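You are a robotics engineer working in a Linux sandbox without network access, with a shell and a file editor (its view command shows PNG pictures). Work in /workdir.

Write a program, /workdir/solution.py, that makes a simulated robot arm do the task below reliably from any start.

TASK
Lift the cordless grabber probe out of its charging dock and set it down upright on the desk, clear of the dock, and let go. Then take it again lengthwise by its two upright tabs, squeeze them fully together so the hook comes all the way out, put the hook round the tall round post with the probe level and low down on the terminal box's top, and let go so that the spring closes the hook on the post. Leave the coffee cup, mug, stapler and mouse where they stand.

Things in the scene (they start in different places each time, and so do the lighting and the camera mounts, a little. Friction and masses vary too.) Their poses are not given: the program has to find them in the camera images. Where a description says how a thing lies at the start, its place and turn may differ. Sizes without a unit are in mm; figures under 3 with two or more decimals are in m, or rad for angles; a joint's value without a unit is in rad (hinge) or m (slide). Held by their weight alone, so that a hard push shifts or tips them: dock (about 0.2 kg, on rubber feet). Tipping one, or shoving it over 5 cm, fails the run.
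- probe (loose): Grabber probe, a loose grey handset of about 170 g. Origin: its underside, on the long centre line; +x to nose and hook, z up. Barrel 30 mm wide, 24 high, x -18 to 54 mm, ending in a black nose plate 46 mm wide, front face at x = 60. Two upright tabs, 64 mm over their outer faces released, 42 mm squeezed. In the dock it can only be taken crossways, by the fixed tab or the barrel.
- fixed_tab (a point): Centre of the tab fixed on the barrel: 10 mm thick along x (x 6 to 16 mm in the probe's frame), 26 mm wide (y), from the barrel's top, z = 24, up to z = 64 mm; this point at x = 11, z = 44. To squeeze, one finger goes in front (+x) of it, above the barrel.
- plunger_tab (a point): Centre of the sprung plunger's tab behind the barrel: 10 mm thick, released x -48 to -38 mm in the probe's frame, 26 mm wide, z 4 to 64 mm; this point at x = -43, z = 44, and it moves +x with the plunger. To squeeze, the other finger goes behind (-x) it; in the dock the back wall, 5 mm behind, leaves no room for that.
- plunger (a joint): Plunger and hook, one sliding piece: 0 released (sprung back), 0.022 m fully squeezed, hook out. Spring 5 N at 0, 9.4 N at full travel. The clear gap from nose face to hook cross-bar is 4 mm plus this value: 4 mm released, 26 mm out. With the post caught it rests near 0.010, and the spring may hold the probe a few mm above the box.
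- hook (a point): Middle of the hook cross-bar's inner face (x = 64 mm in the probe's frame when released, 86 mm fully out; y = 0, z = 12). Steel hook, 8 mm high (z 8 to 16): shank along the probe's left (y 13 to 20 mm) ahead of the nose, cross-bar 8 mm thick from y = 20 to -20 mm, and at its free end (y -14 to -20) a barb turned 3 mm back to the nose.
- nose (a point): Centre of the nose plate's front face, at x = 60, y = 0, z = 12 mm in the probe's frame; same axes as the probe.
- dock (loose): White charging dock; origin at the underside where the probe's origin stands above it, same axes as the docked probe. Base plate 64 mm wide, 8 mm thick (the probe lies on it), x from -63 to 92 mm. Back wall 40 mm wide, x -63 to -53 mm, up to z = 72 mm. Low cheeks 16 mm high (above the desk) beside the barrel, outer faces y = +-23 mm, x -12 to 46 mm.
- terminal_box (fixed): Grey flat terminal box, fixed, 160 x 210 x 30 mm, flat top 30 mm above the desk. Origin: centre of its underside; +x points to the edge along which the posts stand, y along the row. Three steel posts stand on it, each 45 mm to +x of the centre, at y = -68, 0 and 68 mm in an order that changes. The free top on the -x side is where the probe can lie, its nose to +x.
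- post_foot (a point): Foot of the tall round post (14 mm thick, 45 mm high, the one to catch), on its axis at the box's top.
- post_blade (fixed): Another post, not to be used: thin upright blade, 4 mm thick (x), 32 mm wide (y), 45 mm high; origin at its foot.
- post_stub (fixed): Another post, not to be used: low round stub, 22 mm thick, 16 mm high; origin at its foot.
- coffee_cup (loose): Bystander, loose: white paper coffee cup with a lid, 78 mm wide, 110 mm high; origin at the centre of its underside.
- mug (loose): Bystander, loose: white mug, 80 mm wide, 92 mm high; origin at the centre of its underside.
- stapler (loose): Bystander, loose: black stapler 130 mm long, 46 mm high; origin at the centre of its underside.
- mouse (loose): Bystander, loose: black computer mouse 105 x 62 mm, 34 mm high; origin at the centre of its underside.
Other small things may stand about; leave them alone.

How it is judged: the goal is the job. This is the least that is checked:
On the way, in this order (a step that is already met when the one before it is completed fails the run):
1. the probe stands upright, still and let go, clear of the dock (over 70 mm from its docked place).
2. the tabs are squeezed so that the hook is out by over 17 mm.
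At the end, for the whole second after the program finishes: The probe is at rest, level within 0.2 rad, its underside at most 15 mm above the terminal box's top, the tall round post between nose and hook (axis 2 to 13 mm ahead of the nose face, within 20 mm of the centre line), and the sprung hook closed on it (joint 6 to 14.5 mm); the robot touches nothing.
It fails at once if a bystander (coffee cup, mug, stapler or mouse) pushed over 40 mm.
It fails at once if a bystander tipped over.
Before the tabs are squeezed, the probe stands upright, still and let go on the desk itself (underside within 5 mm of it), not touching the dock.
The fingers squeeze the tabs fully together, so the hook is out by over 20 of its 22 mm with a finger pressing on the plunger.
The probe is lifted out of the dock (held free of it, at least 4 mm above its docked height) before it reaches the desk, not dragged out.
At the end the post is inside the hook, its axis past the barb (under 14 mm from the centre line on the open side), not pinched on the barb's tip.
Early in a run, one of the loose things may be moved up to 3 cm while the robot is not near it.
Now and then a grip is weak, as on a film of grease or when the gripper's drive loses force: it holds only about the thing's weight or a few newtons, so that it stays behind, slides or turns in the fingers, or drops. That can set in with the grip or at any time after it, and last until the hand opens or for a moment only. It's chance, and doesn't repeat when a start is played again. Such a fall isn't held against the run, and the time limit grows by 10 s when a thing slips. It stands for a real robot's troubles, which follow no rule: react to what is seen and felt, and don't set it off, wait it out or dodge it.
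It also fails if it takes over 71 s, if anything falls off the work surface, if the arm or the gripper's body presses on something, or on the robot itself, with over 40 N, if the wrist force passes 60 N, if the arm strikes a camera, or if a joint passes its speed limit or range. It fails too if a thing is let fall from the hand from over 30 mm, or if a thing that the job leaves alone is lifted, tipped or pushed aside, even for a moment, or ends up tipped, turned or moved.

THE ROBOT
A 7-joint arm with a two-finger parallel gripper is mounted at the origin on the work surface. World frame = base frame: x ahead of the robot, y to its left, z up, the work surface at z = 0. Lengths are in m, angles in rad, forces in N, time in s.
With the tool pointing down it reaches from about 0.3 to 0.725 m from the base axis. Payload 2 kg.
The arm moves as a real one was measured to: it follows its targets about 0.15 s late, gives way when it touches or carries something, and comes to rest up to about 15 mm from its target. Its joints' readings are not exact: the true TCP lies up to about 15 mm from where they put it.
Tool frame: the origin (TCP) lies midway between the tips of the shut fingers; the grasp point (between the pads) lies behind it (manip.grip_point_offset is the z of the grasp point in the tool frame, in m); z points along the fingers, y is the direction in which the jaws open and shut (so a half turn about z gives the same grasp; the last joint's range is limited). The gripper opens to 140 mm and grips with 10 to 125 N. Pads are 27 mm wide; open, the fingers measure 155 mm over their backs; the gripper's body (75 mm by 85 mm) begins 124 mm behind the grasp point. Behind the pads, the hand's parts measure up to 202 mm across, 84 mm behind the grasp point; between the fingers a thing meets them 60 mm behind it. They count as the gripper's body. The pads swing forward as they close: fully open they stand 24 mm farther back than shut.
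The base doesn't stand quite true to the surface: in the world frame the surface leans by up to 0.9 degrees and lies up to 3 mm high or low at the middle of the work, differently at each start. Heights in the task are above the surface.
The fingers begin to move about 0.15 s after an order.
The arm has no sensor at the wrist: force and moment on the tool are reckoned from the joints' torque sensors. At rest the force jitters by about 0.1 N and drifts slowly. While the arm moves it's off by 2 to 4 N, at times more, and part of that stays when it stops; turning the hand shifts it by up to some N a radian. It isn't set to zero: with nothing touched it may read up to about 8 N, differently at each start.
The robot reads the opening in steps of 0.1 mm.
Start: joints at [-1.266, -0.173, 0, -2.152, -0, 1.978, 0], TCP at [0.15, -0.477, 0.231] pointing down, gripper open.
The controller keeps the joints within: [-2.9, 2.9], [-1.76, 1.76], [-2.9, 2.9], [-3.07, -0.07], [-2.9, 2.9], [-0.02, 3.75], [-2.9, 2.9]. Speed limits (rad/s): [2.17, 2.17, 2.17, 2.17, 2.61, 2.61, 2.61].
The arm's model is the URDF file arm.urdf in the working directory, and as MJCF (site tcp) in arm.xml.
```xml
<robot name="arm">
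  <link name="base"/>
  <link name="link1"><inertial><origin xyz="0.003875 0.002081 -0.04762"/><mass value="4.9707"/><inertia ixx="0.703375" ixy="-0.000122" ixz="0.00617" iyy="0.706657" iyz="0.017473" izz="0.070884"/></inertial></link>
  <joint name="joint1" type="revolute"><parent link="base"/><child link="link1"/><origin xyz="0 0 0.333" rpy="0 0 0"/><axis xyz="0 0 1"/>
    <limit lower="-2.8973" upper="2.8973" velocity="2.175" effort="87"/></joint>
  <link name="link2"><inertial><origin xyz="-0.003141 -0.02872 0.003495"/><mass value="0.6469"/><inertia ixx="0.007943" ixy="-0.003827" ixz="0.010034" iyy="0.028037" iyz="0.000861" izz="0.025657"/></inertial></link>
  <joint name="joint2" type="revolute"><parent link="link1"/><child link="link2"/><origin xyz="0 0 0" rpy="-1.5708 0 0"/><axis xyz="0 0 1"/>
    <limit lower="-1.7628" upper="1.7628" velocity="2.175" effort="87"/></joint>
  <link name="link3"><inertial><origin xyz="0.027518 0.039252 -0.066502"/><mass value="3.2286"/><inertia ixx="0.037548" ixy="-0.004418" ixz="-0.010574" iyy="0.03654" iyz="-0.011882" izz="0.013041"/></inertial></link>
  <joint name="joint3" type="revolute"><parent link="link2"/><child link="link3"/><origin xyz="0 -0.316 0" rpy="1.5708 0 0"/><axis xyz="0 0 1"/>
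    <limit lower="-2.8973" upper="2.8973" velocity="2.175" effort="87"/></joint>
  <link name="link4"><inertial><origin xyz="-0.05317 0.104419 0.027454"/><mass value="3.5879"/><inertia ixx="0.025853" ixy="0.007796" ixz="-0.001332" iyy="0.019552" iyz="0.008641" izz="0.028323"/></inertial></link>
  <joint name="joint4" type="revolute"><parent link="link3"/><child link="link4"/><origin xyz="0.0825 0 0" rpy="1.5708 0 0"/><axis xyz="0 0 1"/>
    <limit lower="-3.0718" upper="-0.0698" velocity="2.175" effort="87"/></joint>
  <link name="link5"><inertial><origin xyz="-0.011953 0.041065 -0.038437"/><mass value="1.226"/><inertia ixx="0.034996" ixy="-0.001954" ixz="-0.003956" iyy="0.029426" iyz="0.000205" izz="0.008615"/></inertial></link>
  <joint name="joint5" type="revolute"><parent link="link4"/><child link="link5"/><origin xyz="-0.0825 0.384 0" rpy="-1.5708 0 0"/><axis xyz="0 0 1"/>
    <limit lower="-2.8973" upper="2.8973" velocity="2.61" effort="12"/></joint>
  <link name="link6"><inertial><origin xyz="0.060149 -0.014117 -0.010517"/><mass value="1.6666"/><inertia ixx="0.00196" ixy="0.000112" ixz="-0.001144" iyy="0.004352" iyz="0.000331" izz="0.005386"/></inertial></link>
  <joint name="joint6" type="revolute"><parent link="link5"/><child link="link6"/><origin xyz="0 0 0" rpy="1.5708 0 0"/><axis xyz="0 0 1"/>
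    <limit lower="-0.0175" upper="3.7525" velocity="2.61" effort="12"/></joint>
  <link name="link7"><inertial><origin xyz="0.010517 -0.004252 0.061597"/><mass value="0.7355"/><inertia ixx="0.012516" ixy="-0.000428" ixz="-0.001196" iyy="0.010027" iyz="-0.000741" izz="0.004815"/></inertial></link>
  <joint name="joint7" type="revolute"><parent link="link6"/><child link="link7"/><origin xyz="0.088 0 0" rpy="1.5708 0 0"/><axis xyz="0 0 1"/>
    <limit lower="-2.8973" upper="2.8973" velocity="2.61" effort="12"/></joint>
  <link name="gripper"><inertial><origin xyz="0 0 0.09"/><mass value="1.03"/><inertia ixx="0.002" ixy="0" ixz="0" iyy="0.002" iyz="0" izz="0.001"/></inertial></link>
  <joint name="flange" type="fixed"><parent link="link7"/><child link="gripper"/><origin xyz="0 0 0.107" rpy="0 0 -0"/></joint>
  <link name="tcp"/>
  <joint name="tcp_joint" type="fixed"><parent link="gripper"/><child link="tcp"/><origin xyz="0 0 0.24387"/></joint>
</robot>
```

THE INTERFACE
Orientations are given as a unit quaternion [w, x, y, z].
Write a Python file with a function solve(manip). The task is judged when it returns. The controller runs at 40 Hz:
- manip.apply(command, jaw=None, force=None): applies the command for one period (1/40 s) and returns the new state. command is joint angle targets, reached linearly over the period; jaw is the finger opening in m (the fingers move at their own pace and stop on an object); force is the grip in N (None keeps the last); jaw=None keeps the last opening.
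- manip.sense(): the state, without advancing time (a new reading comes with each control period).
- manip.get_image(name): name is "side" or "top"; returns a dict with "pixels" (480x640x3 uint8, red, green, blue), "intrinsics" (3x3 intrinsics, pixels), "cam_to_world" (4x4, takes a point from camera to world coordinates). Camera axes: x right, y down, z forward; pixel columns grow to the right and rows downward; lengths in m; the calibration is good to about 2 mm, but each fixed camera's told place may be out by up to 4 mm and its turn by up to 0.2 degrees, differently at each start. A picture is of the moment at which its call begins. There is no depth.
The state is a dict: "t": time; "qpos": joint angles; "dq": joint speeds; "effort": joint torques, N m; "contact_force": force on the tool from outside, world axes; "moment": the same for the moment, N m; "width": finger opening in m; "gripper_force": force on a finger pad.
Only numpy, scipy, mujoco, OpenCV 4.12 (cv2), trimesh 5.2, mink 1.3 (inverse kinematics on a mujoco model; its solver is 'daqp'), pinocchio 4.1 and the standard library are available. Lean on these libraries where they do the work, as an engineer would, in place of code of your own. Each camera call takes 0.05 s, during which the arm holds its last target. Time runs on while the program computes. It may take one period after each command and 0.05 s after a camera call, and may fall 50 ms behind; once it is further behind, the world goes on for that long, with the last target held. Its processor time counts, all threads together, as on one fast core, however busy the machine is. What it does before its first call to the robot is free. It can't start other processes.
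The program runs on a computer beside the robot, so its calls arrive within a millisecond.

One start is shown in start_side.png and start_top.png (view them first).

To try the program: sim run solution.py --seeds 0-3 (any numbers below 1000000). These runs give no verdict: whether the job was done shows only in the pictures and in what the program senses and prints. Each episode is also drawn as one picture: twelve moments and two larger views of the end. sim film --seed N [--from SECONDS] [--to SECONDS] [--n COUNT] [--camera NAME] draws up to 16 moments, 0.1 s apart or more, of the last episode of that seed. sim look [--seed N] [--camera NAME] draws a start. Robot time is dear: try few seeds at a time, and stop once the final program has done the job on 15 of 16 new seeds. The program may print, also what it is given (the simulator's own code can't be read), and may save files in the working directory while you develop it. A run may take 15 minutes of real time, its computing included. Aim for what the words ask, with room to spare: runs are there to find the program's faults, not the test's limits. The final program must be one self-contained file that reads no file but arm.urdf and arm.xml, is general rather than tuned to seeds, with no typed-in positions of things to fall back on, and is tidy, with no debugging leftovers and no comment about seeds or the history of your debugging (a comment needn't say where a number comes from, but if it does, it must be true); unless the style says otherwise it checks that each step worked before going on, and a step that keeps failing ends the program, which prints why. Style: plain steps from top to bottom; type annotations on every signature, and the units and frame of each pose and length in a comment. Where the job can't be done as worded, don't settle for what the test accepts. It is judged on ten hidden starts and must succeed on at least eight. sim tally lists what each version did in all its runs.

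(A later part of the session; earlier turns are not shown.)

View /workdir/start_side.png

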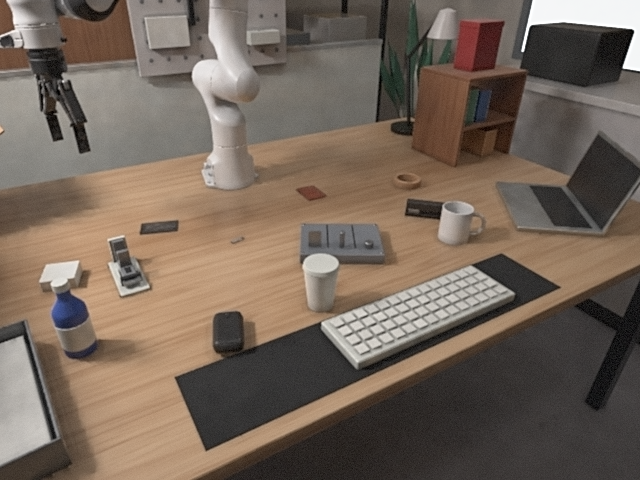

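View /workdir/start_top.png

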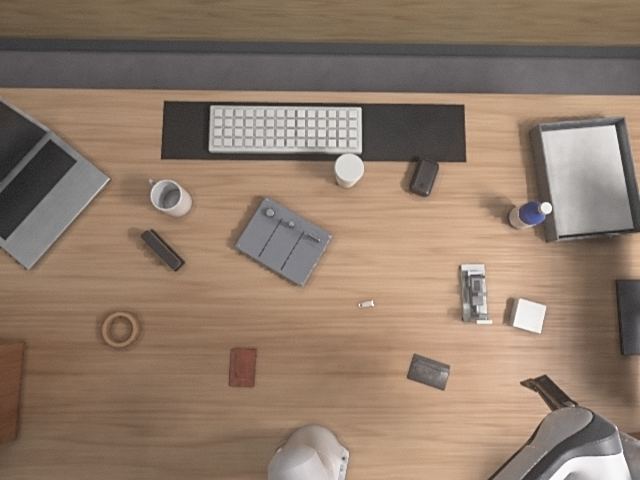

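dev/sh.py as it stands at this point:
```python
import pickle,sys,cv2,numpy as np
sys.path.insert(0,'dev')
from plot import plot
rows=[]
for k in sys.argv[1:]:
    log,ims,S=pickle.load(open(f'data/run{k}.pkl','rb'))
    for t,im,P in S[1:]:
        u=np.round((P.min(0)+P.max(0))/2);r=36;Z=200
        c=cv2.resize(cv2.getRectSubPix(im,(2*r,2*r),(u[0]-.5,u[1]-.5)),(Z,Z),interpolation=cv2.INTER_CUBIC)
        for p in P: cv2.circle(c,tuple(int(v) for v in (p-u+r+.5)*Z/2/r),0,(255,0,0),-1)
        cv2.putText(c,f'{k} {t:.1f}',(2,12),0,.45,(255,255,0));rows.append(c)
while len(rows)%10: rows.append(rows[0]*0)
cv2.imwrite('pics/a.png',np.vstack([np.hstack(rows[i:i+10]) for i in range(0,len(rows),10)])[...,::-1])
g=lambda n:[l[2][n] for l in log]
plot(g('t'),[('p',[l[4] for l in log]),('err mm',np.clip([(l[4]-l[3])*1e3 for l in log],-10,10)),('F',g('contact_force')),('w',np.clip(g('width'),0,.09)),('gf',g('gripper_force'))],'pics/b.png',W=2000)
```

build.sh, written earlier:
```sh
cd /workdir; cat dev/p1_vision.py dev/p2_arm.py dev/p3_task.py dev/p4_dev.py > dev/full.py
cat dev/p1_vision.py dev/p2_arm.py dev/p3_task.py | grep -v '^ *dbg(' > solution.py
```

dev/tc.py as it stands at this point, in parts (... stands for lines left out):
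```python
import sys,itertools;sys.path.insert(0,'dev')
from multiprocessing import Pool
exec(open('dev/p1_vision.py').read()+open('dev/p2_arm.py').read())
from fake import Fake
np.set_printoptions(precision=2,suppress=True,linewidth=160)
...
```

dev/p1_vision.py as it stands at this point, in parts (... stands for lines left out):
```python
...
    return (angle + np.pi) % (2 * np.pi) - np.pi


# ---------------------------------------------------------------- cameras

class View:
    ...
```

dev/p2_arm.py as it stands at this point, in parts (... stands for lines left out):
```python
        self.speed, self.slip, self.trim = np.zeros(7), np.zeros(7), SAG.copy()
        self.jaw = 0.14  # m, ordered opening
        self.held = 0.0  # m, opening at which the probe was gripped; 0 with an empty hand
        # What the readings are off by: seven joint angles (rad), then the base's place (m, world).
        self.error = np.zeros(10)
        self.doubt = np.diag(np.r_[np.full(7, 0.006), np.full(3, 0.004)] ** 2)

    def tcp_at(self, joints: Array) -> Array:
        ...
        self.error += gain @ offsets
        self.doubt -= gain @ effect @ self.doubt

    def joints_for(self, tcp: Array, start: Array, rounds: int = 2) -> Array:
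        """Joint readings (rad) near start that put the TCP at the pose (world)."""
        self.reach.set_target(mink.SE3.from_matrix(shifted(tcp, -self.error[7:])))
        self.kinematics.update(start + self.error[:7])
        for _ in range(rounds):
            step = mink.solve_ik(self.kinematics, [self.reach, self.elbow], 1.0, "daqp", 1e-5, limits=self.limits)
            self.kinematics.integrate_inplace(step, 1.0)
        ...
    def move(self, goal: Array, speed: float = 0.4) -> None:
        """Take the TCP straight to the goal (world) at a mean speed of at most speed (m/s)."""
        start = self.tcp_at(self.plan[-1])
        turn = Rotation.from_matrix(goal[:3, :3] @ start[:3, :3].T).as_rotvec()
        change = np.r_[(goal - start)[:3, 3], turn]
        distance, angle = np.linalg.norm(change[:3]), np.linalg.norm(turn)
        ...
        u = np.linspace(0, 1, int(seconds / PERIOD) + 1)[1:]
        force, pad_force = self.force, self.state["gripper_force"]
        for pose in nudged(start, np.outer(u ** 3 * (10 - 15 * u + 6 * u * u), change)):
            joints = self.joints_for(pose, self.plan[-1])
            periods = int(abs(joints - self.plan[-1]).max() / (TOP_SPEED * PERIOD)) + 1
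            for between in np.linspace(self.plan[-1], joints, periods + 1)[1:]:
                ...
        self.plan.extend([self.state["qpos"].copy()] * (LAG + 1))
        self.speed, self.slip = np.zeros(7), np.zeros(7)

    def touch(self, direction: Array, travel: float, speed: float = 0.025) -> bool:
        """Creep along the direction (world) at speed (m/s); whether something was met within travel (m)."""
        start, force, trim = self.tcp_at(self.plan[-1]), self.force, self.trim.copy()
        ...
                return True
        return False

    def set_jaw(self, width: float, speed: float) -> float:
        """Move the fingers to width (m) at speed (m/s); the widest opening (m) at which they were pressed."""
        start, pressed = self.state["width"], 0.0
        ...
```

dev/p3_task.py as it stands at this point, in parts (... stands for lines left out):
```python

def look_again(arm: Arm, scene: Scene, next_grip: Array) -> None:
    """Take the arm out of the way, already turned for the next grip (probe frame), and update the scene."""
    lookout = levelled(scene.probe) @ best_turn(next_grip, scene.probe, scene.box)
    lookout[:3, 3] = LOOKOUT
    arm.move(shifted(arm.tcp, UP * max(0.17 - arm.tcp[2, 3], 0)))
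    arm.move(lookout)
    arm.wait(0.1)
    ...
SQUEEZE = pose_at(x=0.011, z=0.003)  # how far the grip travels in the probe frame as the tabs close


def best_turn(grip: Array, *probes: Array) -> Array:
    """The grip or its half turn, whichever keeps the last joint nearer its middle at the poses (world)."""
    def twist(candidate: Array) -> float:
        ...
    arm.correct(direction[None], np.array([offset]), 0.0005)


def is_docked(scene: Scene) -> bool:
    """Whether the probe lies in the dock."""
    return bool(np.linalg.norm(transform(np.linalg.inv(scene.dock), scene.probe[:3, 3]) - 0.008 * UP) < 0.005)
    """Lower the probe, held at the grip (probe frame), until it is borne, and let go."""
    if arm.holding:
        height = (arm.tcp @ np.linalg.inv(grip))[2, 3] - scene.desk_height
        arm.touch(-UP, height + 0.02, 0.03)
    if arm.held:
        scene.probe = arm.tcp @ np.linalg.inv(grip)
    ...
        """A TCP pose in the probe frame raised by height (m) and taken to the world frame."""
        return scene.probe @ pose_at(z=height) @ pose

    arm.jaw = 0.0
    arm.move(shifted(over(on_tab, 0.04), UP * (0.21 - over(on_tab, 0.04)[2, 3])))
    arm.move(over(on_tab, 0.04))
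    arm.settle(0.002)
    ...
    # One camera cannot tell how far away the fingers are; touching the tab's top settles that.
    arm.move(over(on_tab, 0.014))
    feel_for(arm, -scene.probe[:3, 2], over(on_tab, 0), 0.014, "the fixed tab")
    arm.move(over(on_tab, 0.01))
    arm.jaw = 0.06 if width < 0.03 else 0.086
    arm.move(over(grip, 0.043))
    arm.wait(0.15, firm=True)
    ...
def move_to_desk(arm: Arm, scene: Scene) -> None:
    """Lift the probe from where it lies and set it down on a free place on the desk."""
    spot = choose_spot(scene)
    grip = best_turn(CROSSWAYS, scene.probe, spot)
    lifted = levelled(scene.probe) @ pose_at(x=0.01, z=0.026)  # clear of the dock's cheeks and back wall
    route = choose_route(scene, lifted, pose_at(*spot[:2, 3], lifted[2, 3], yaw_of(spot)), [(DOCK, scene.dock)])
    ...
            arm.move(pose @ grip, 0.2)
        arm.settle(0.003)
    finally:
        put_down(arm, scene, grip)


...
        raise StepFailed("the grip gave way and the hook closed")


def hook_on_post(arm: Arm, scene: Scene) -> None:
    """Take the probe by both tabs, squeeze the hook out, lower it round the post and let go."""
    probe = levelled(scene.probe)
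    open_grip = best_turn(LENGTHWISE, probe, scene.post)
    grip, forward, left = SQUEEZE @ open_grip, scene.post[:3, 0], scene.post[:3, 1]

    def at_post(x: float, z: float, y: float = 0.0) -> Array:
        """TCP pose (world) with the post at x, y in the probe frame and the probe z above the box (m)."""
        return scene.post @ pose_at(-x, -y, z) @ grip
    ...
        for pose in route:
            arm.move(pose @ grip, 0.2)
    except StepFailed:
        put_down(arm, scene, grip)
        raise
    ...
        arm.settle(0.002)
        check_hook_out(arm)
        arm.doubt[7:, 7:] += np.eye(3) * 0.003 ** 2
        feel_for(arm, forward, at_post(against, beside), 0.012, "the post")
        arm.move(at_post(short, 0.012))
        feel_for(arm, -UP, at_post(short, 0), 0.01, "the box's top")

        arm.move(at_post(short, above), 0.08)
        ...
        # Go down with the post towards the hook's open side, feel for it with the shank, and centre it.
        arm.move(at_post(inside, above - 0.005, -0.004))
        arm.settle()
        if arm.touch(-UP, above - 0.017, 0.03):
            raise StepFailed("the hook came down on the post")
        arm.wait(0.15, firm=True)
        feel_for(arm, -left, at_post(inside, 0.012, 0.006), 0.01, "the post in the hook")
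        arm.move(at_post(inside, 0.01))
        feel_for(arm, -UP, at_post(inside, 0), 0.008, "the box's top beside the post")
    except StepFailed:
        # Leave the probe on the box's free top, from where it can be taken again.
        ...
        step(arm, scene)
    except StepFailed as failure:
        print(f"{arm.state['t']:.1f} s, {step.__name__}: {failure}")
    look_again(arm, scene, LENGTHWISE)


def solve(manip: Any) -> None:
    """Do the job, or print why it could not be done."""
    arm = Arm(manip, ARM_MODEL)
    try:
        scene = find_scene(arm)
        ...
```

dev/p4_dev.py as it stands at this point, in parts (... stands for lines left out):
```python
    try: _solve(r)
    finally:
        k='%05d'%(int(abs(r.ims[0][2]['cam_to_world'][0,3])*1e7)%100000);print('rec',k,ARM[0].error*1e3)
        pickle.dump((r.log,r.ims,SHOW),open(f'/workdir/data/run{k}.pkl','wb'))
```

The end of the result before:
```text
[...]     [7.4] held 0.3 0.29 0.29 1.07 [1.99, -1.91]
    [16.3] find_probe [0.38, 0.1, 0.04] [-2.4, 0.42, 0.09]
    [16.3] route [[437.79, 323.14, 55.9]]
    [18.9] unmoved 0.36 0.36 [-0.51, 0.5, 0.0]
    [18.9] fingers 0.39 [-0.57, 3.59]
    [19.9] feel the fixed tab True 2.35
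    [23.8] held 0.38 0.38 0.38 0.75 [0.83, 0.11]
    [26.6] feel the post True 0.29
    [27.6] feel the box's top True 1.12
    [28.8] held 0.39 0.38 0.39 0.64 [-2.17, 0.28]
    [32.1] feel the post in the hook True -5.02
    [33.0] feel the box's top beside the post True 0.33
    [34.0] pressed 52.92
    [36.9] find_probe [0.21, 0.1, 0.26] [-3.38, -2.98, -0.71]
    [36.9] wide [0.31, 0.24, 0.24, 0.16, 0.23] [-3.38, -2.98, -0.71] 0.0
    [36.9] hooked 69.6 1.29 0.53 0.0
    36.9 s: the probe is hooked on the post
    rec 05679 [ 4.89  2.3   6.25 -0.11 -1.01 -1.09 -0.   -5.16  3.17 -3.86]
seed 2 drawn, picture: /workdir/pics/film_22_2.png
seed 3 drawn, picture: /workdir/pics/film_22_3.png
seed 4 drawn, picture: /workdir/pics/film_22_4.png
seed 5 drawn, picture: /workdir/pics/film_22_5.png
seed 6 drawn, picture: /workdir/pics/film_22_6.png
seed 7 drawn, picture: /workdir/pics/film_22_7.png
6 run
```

```bash
cd /workdir; python3 dev/sh.py 65199 05679 81490; cp pics/b.png pics/c.png;  cp pics/a.png pics/d.png; python3 dev/sh.py 30901
```

View /workdir/pics/d.png

View /workdir/pics/c.png

View /workdir/pics/b.png

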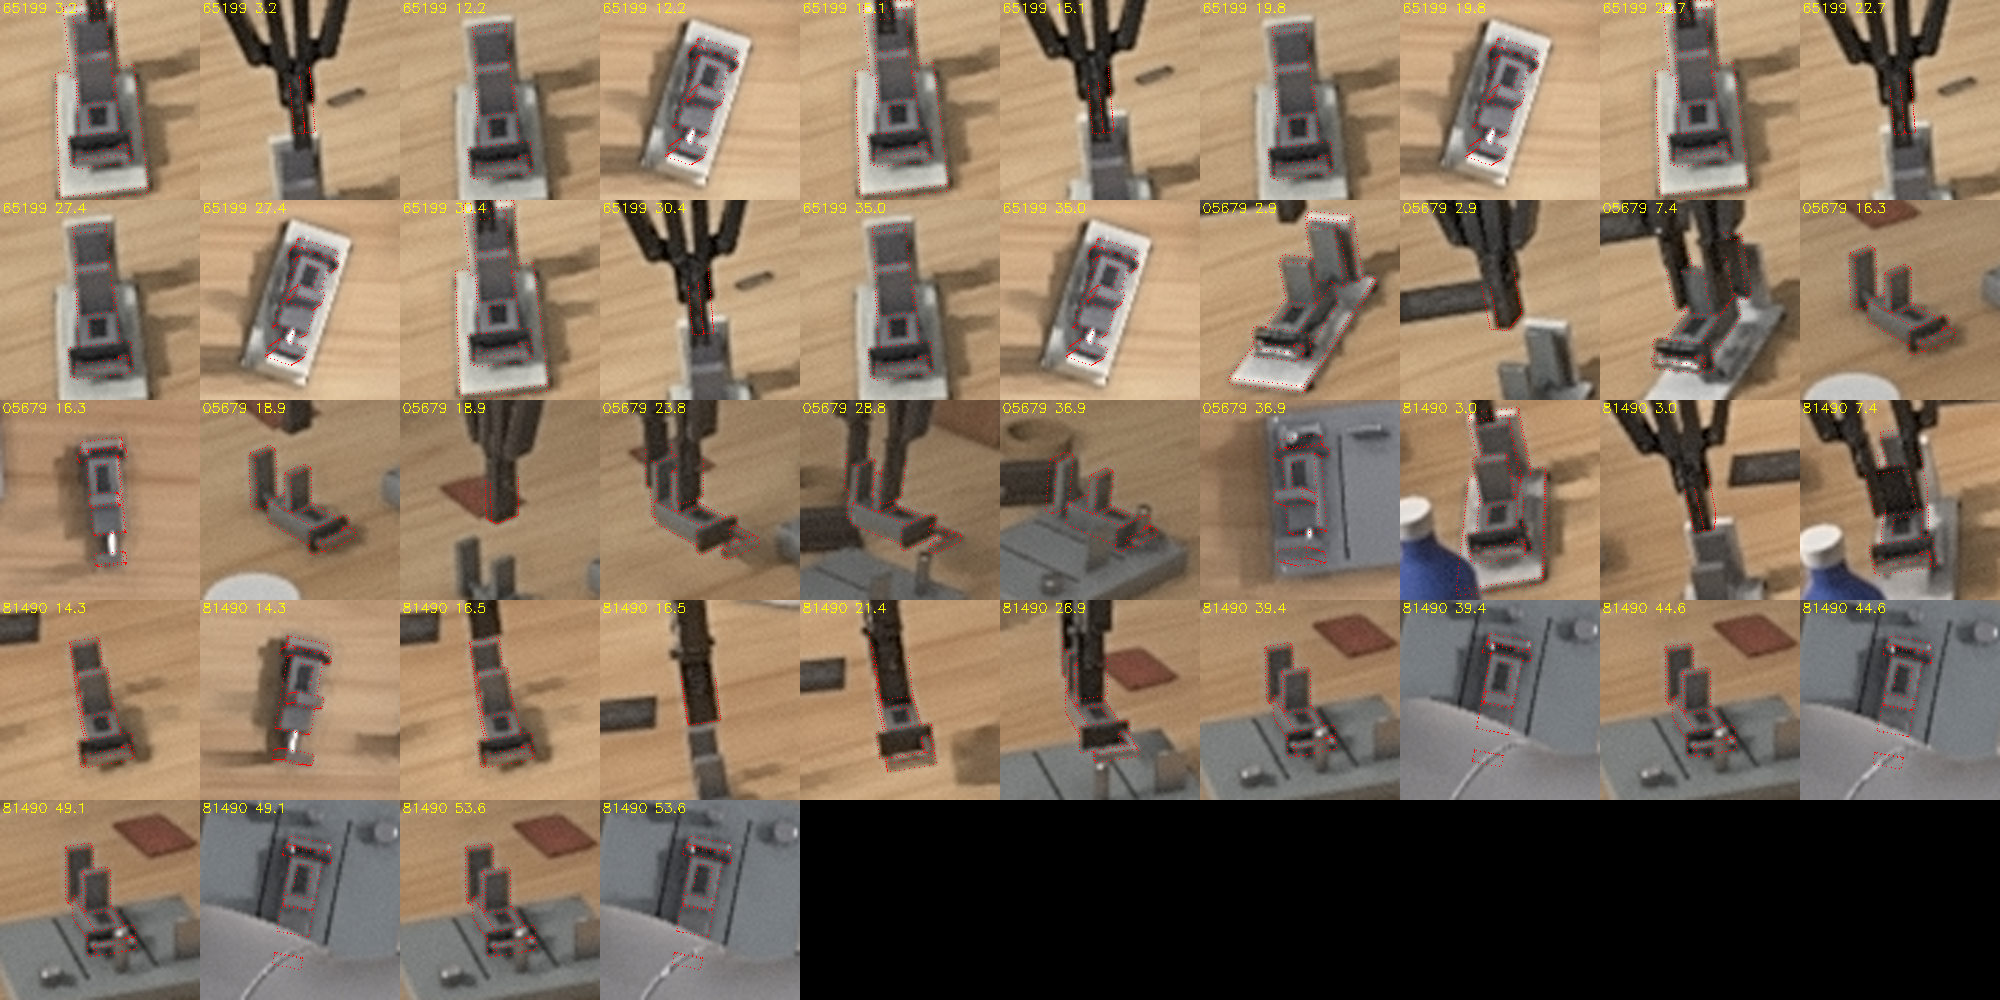

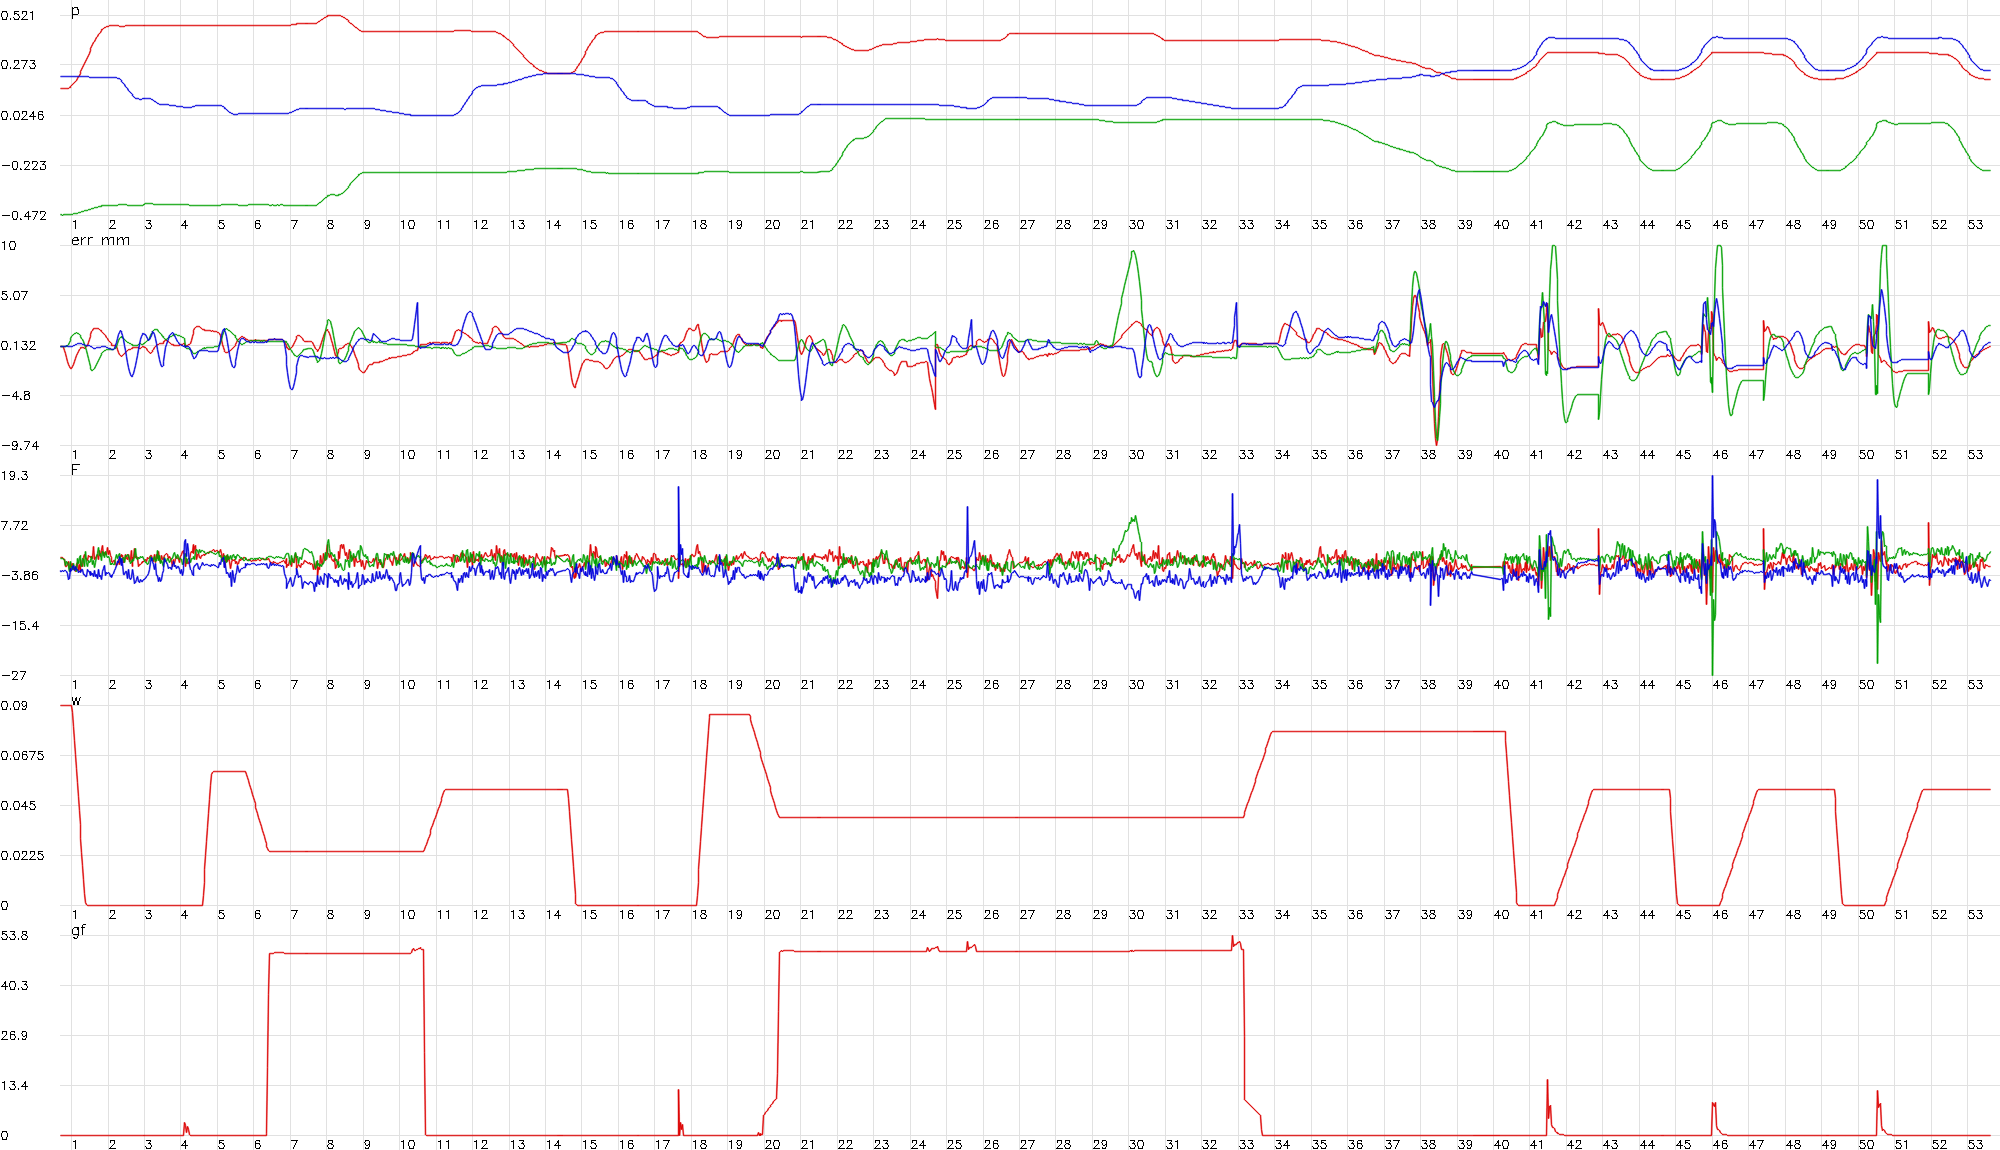

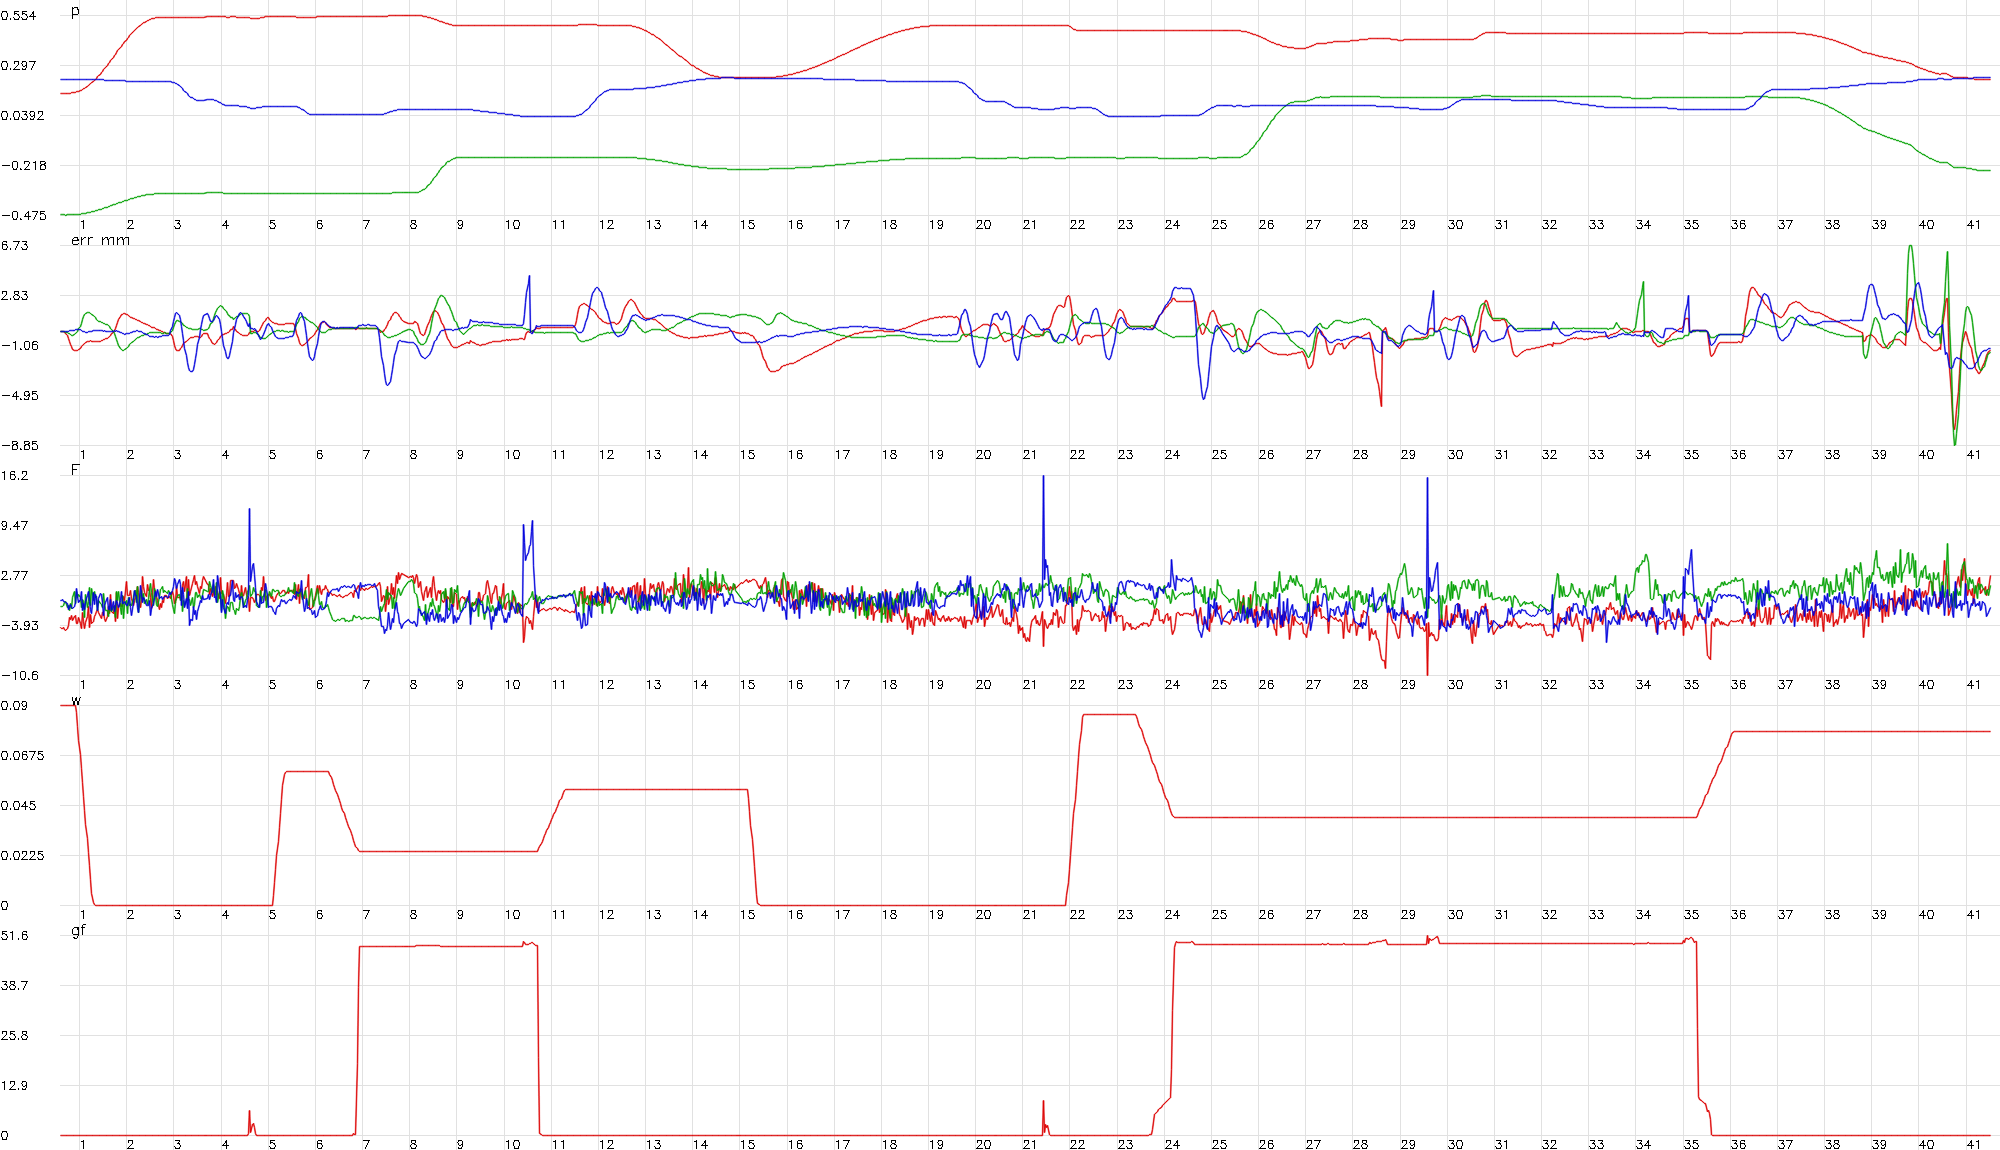

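```bash
cd /workdir; python3 - <<'E'
def sub(s,a,b):
    assert a in s, a
    return s.replace(a,b)
s=open('dev/p1_vision.py').read()
s=sub(s,'''# ---------------------------------------------------------------- cameras''','''def bearing_of(pose: Array) -> float:
    """Direction (rad, world) in which the pose lies from the robot's base."""
    return float(np.arctan2(pose[1, 3], pose[0, 3]))


def twist_of(tcp: Array) -> float:
    """About the angle (rad) of the arm's last joint with the TCP pointing down at that pose (world)."""
    return wrapped(bearing_of(tcp) - yaw_of(tcp))


# ---------------------------------------------------------------- cameras''')
open('dev/p1_vision.py','w').write(s)

s=open('dev/p2_arm.py').read()
s=sub(s,'''        # What the readings are off by: seven joint angles (rad), then the base's place (m, world).
        self.error = np.zeros(10)
''','''        self.forget_corrections()

    def forget_corrections(self) -> None:
        """Reset what the readings are off by: seven joint angles (rad), then the base's place (m, world)."""
        self.error = np.zeros(10)
''')
a=s.index("        turn = Rotation.from_matrix(goal");b=s.index("            joints = self.joints_for(pose, self.plan[-1])")
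s=s[:a]+'''        # Turn about the vertical the way round that keeps the last joint within its range.
        spin = bearing_of(goal) - bearing_of(start) - twist_of(goal) + twist_of(start)
        lean = Rotation.from_matrix((pose_at(yaw=-spin) @ goal)[:3, :3] @ start[:3, :3].T).as_rotvec()
        shift = (goal - start)[:3, 3]
        distance, angle = np.linalg.norm(shift), abs(twist_of(goal) - twist_of(start)) + np.linalg.norm(lean)
        sweep = distance / min(np.linalg.norm(pose[:2, 3]) for pose in (start, goal))
        seconds = max(0.35, distance / speed, 2.5 * distance ** 0.5, max(angle, sweep) / 0.85, angle ** 0.5)
        u = np.linspace(0, 1, int(seconds / PERIOD) + 1)[1:]
        force, pad_force = self.force, self.state["gripper_force"]
        for share in u ** 3 * (10 - 15 * u + 6 * u * u):
            pose = nudged(start, share * np.r_[shift, lean][None])[0]
            pose[:3, :3] = pose_at(yaw=share * spin)[:3, :3] @ pose[:3, :3]
'''+s[b:]
s=sub(s,"start: Array, rounds: int = 2)","start: Array)");s=sub(s,"range(rounds)","range(2)")
a=s.index("    def touch(");b=s.index("    def set_jaw")
s=s[:a]+'''    def touch(self, direction: Array, travel: float, tip: Array = np.zeros(3), speed: float = 0.025) -> bool:
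        """Creep along the direction (world) at speed (m/s); whether something was met within travel (m).

        tip is the point that does the touching (m, tool frame).
        """
        start, force, trim = self.tcp_at(self.plan[-1]), self.force, self.trim.copy()
        for count, gone in enumerate(np.arange(0, travel, speed * PERIOD)):
            self.step(self.joints_for(shifted(start, gone * direction), self.plan[-1]))
            behind = direction @ transform(self.tcp_at(self.plan[0]) - self.tcp, tip)
            resisted = direction @ (force - self.force)
            fingers_felt = not self.held and self.state["gripper_force"] > 0.5
            held_back = count > 8 and (behind > 0.006 or (behind > 0.003 and resisted > 3))
            dbg('', TOUCH.append((NOW[0], count, behind, resisted)))
            if fingers_felt or held_back or resisted > 9:
                self.give_way()
                self.trim = trim
                return True
        return False

'''+s[b:]
open('dev/p2_arm.py','w').write(s)

s=open('dev/p3_task.py').read()
s=sub(s,'''    lookout = levelled(scene.probe) @ best_turn(next_grip, scene.probe, scene.box)
    lookout[:3, 3] = LOOKOUT
''','''    twist = twist_of(scene.probe @ best_turn(arm, next_grip, scene.probe, scene.post))
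    lookout = pose_at(*LOOKOUT, bearing_of(pose_at(*LOOKOUT)) - twist) @ TOOL_DOWN
''')
a=s.index("def best_turn");b=s.index("def is_docked")
s=s[:a]+'''def best_turn(arm: Arm, grip: Array, start: Array, goal: Array) -> Array:
    """The grip (probe frame) or its half turn, whichever suits the last joint between two poses (world)."""
    def cost(candidate: Array) -> float:
        first = twist_of(start @ candidate)
        last = first + bearing_of(goal) - bearing_of(start) - wrapped(yaw_of(goal) - yaw_of(start))
        return abs(first - twist_of(arm.tcp)) + 20 * max(abs(first) - 2.2, abs(last) - 2.2, 0)
    return min((grip, grip @ pose_at(yaw=np.pi)), key=cost)


def feel_for(arm: Arm, what: str, direction: Array, tcp: Array, slack: float, tip: Array = np.zeros(3)) -> None:
    """Touch a thing with the tip (m, tool frame) and correct the readings by where it was met.

    Going along the direction (world), the TCP should be stopped within slack (m) of the pose (world).
    """
    met = arm.touch(direction, direction @ (tcp - arm.tcp)[:3, 3] + slack + 0.006, tip)
    offset = direction @ transform(tcp - arm.tcp, tip)
    dbg('feel', what, met, offset*1e3)
    if not met or abs(offset) > slack:
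        raise StepFailed(f"{what} was not felt where it should be")
    arm.correct(direction[None], np.array([offset]), 0.0005)


'''+s[b:]
s=sub(s,"best_turn(CROSSWAYS","best_turn(arm, CROSSWAYS");s=sub(s,"best_turn(LENGTHWISE","best_turn(arm, LENGTHWISE")
s=sub(s,"height + 0.02, 0.03)","height + 0.02, speed=0.03)");s=sub(s,"above - 0.017, 0.03)","above - 0.017, speed=0.03)")
a=s.index("    arm.jaw = 0.0\n");b=s.index("    arm.move(over(on_tab, 0.01))")
s=s[:a]+'''    hover = over(on_tab, 0.07)  # high enough for the side camera to see the fingertips clear of the dock
    arm.jaw = 0.05
    arm.move(shifted(hover, UP * max(0.21 - hover[2, 3], 0)))
    arm.move(hover)
    arm.settle(0.002)
    side = photograph(arm, "side")
    check_unmoved(*((DOCKED, scene.dock) if is_docked(scene) else (PROBE, scene.probe)), side)
    arm.doubt[7:, 7:] += np.eye(3) * 0.003 ** 2
    sight_fingers(arm, side, 0.024)

    # One camera cannot tell how far away the fingers are; touching the tab's top settles that.
    arm.jaw = 0.0
    try:
        arm.move(over(on_tab, 0.016))
        feel_for(arm, "the fixed tab", -scene.probe[:3, 2], over(on_tab, 0), 0.014)
    except StepFailed:
        arm.forget_corrections()
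        raise
'''+s[b:]
s=sub(s,'feel_for(arm, forward, at_post(against, beside), 0.012, "the post")','feel_for(arm, "the post", forward, at_post(against, beside), 0.012, hook)')
s=sub(s,'''feel_for(arm, -UP, at_post(short, 0), 0.01, "the box's top")''','''feel_for(arm, "the box's top", -UP, at_post(short, 0), 0.01)''')
s=sub(s,'feel_for(arm, -left, at_post(inside, 0.012, 0.006), 0.01, "the post in the hook")','feel_for(arm, "the post in the hook", -left, at_post(inside, 0.012, 0.006), 0.01, hook)')
s=sub(s,'''        arm.move(at_post(inside, 0.01))
        feel_for(arm, -UP, at_post(inside, 0), 0.008, "the box's top beside the post")''','''        arm.move(at_post(inside, 0.01, -0.001))
        feel_for(arm, "the box's top beside the post", -UP, at_post(inside, 0, -0.001), 0.008)''')
s=sub(s,"scene.post[:3, 0], scene.post[:3, 1]\n","scene.post[:3, 0], scene.post[:3, 1]\n    hook = transform(np.linalg.inv(grip), np.array([0.073, 0, 0.012]))  # m, tool frame\n")
a=s.index("def hook_on_post");s=s[:a]+s[a:].replace("put_down(arm, scene, grip)","put_down(arm, scene, open_grip)")
s=sub(s,'''    look_again(arm, scene, LENGTHWISE)
''','''    try:
        look_again(arm, scene, LENGTHWISE)
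    except StepFailed as failure:
        print(f"{arm.state['t']:.1f} s, looking again: {failure}")
        look_again(arm, scene, LENGTHWISE)
''')
open('dev/p3_task.py','w').write(s)
s=open('dev/p4_dev.py').read()
s=sub(s,"NOW=[0];","TOUCH=[];NOW=[0];");s=sub(s,"        pickle.dump(","        pickle.dump(TOUCH,open(f'/workdir/data/touch{k}.pkl','wb'))\n        pickle.dump(")
open('dev/p4_dev.py','w').write(s)
E
sh dev/build.sh; sim run dev/full.py --seeds 2-3; sim run dev/full.py --seeds 8-9
```

```text
seed 2: ran (35.65 s, 0.28 s of it while the program computed)
  peaks (forces smoothed over 0.04 s; joint_speed as a share of its limit): {'wrist_N': 8.0, 'joint_speed': 0.62}
  printed:
    [0.0] fingers 0.53 [5.27, -13.66]
    [0.0] route [[510.0, -370.0, 24.85], [430.0, -260.0, 24.85]]
    [2.8] unmoved 0.43 0.43 [-0.83, 0.33, 0.0]
    [2.8] fingers 0.46 [5.25, -0.47]
    [4.2] feel the fixed tab True -1.06
    [7.5] held 0.34 0.33 0.33 0.92 [0.21, -0.42]
    [14.3] find_probe [0.38, 0.05, 0.03] [-1.11, -1.13, 0.1]
    [14.3] route [[350.0, -90.0, 44.58], [383.81, 6.84, 44.58]]
    [16.4] unmoved 0.41 0.41 [-0.13, -0.14, 0.0]
    [16.4] fingers 0.65 [0.06, 1.41]
    [17.8] feel the fixed tab True 0.18
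    [21.6] held 0.42 0.42 0.43 0.46 [1.0, -1.06]
    [24.8] feel the post True 2.65
    [25.8] feel the box's top True 0.36
    [26.9] held 0.4 0.4 0.4 1.21 [0.39, 0.62]
    [29.9] feel the post in the hook True -2.88
    [30.9] feel the box's top beside the post True 0.15
    [31.9] pressed 54.1
    [34.2] find_probe [0.26, 0.06, 0.31] [-0.92, -2.53, 1.47]
    [34.2] hooked 66.06 0.92 -1.54 0.0
    34.2 s: the probe is hooked on the post
    rec 81490 [ 5.29  5.8   6.16 -3.13 -1.25 -0.07 -0.    5.61  6.41 -5.3 ]
seed 3: ran (44.11 s, 0.31 s of it while the program computed)
  peaks (forces smoothed over 0.04 s; joint_speed as a share of its limit): {'wrist_N': 10.09, 'joint_speed': 0.62}
  printed:
    [0.0] fingers 0.55 [8.37, -7.82]
    [0.0] route [[611.16, -213.67, 31.31], [430.0, -90.0, 31.31], [430.0, -60.0, 31.31]]
    [3.1] unmoved 0.5 0.5 [-0.09, -0.01, 0.0]
    [3.1] fingers 0.6 [5.79, -2.45]
    [4.6] feel the fixed tab True -0.87
    [7.8] held 0.4 0.39 0.39 17.46 [-0.86, -0.57]
    [15.4] find_probe [0.39, 0.09, 0.02] [-1.89, -2.03, 1.04]
    [15.4] route [[550.82, 80.76, 47.54]]
    [17.8] unmoved 0.38 0.38 [-0.2, 0.23, 0.0]
    [17.8] fingers 0.58 [-0.08, 2.22]
    [19.1] feel the fixed tab True 1.36
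    20.4 s, hook_on_post: the hand ran into something
    [22.7] find_probe [0.37, 0.09, 0.02] [6.94, 1.37, -1.7]
    [22.7] hooked 270.11 104.34 34.58 0.0
    [22.7] route [[550.82, 80.76, 47.54]]
    [25.1] unmoved 0.38 0.39 [-0.58, 0.01, 0.0]
    [25.1] fingers 0.61 [-0.68, 0.44]
    [26.4] feel the fixed tab True 2.12
    [30.2] held 0.41 0.42 0.43 1.69 [2.39, 0.07]
    [32.4] feel the post True 5.34
    [33.5] feel the box's top True -0.43
    [34.7] held 0.41 0.41 0.42 3.83 [-1.71, 1.18]
    [38.0] feel the post in the hook True -5.31
    [39.0] feel the box's top beside the post True 0.78
    [40.0] pressed 54.37
    [42.6] find_probe [0.26, 0.09, 0.31] [-2.28, -3.57, -0.94]
    [42.6] hooked 69.37 -1.81 0.55 0.0
    42.6 s: the probe is hooked on the post
    rec 65199 [ 4.77  3.1   6.14 -1.52 -1.18 -2.43 -0.    2.18 10.94 -4.9 ]
seed 2 drawn, picture: /workdir/pics/film_24_2.png
seed 3 drawn, picture: /workdir/pics/film_24_3.png
2 run
seed 8: ran (35.0 s, 0.25 s of it while the program computed)
  peaks (forces smoothed over 0.04 s; joint_speed as a share of its limit): {'wrist_N': 6.9, 'joint_speed': 0.63}
  printed:
    [0.0] fingers 0.48 [2.26, -4.76]
    [0.0] route [[470.0, -200.0, 36.57]]
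    [2.7] unmoved 0.45 0.45 [-0.48, 0.06, 0.0]
    [2.7] fingers 0.55 [3.93, 2.53]
    [4.0] feel the fixed tab True 2.77
    [7.2] held 0.25 0.26 0.26 2.14 [-1.58, -1.85]
    [13.5] find_probe [0.37, 0.07, 0.03] [-2.19, -1.76, -0.83]
    [13.5] route [[473.51, 70.23, 50.28]]
    [15.7] unmoved 0.38 0.38 [-0.37, 0.29, 0.0]
    [15.7] fingers 0.45 [0.64, -0.85]
    [17.0] feel the fixed tab True -0.03
    [20.8] held 0.4 0.4 0.4 1.23 [1.55, -0.34]
    [23.5] feel the post True -0.88
    [24.6] feel the box's top True 0.58
    [25.8] held 0.35 0.34 0.35 2.18 [0.01, -0.05]
    [29.0] feel the post in the hook True -1.93
    [30.0] feel the box's top beside the post True 0.04
    [31.0] pressed 54.1
    [33.5] find_probe [0.27, 0.07, 0.33] [-0.45, -2.75, 0.02]
    [33.5] hooked 66.99 0.17 -0.04 0.0
    33.5 s: the probe is hooked on the post
    rec 89495 [ 2.19  2.    2.14 -0.88 -0.16 -1.01 -0.   -3.16  5.91 -3.86]
seed 9: ran (37.16 s, 0.31 s of it while the program computed)
  peaks (forces smoothed over 0.04 s; joint_speed as a share of its limit): {'wrist_N': 11.55, 'joint_speed': 0.62}
  printed:
    [0.0] fingers 0.49 [1.91, -7.47]
    [0.0] route [[550.52, -371.57, 37.07], [350.0, -370.0, 37.07], [420.0, -70.0, 37.07]]
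    [3.0] unmoved 0.45 0.45 [-0.35, -0.4, 0.0]
    [3.0] fingers 0.45 [7.87, -0.14]
    [4.4] feel the fixed tab True -0.39
    [7.7] held 0.27 0.27 0.27 1.83 [-0.23, -1.52]
    [16.0] find_probe [0.37, 0.08, 0.03] [-1.96, -3.09, -1.61]
    [16.0] route [[560.02, -72.17, 50.93]]
    [18.4] unmoved 0.31 0.31 [-0.51, -0.28, 0.0]
    [18.4] fingers 0.55 [-0.94, 3.98]
    [19.7] feel the fixed tab True 1.36
    [23.4] held 0.36 0.37 0.37 2.27 [0.78, -0.63]
    [25.9] feel the post True 0.05
    [26.9] feel the box's top True 1.69
    [28.1] held 0.31 0.34 0.34 2.2 [0.6, 0.12]
    [31.1] feel the post in the hook True 0.14
    [32.2] feel the box's top beside the post True -0.05
    [33.2] pressed 52.92
    [35.7] find_probe [0.29, 0.08, 0.32] [-0.12, 0.05, 0.74]
    [35.7] hooked 66.69 -1.15 -0.7 0.0
    35.7 s: the probe is hooked on the post
    rec 20285 [ 6.2   3.41  6.39  0.45  1.93  0.7   0.   -0.5   2.17 -2.69]
seed 8 drawn, picture: /workdir/pics/film_26_8.png
seed 9 drawn, picture: /workdir/pics/film_26_9.png
2 run
```

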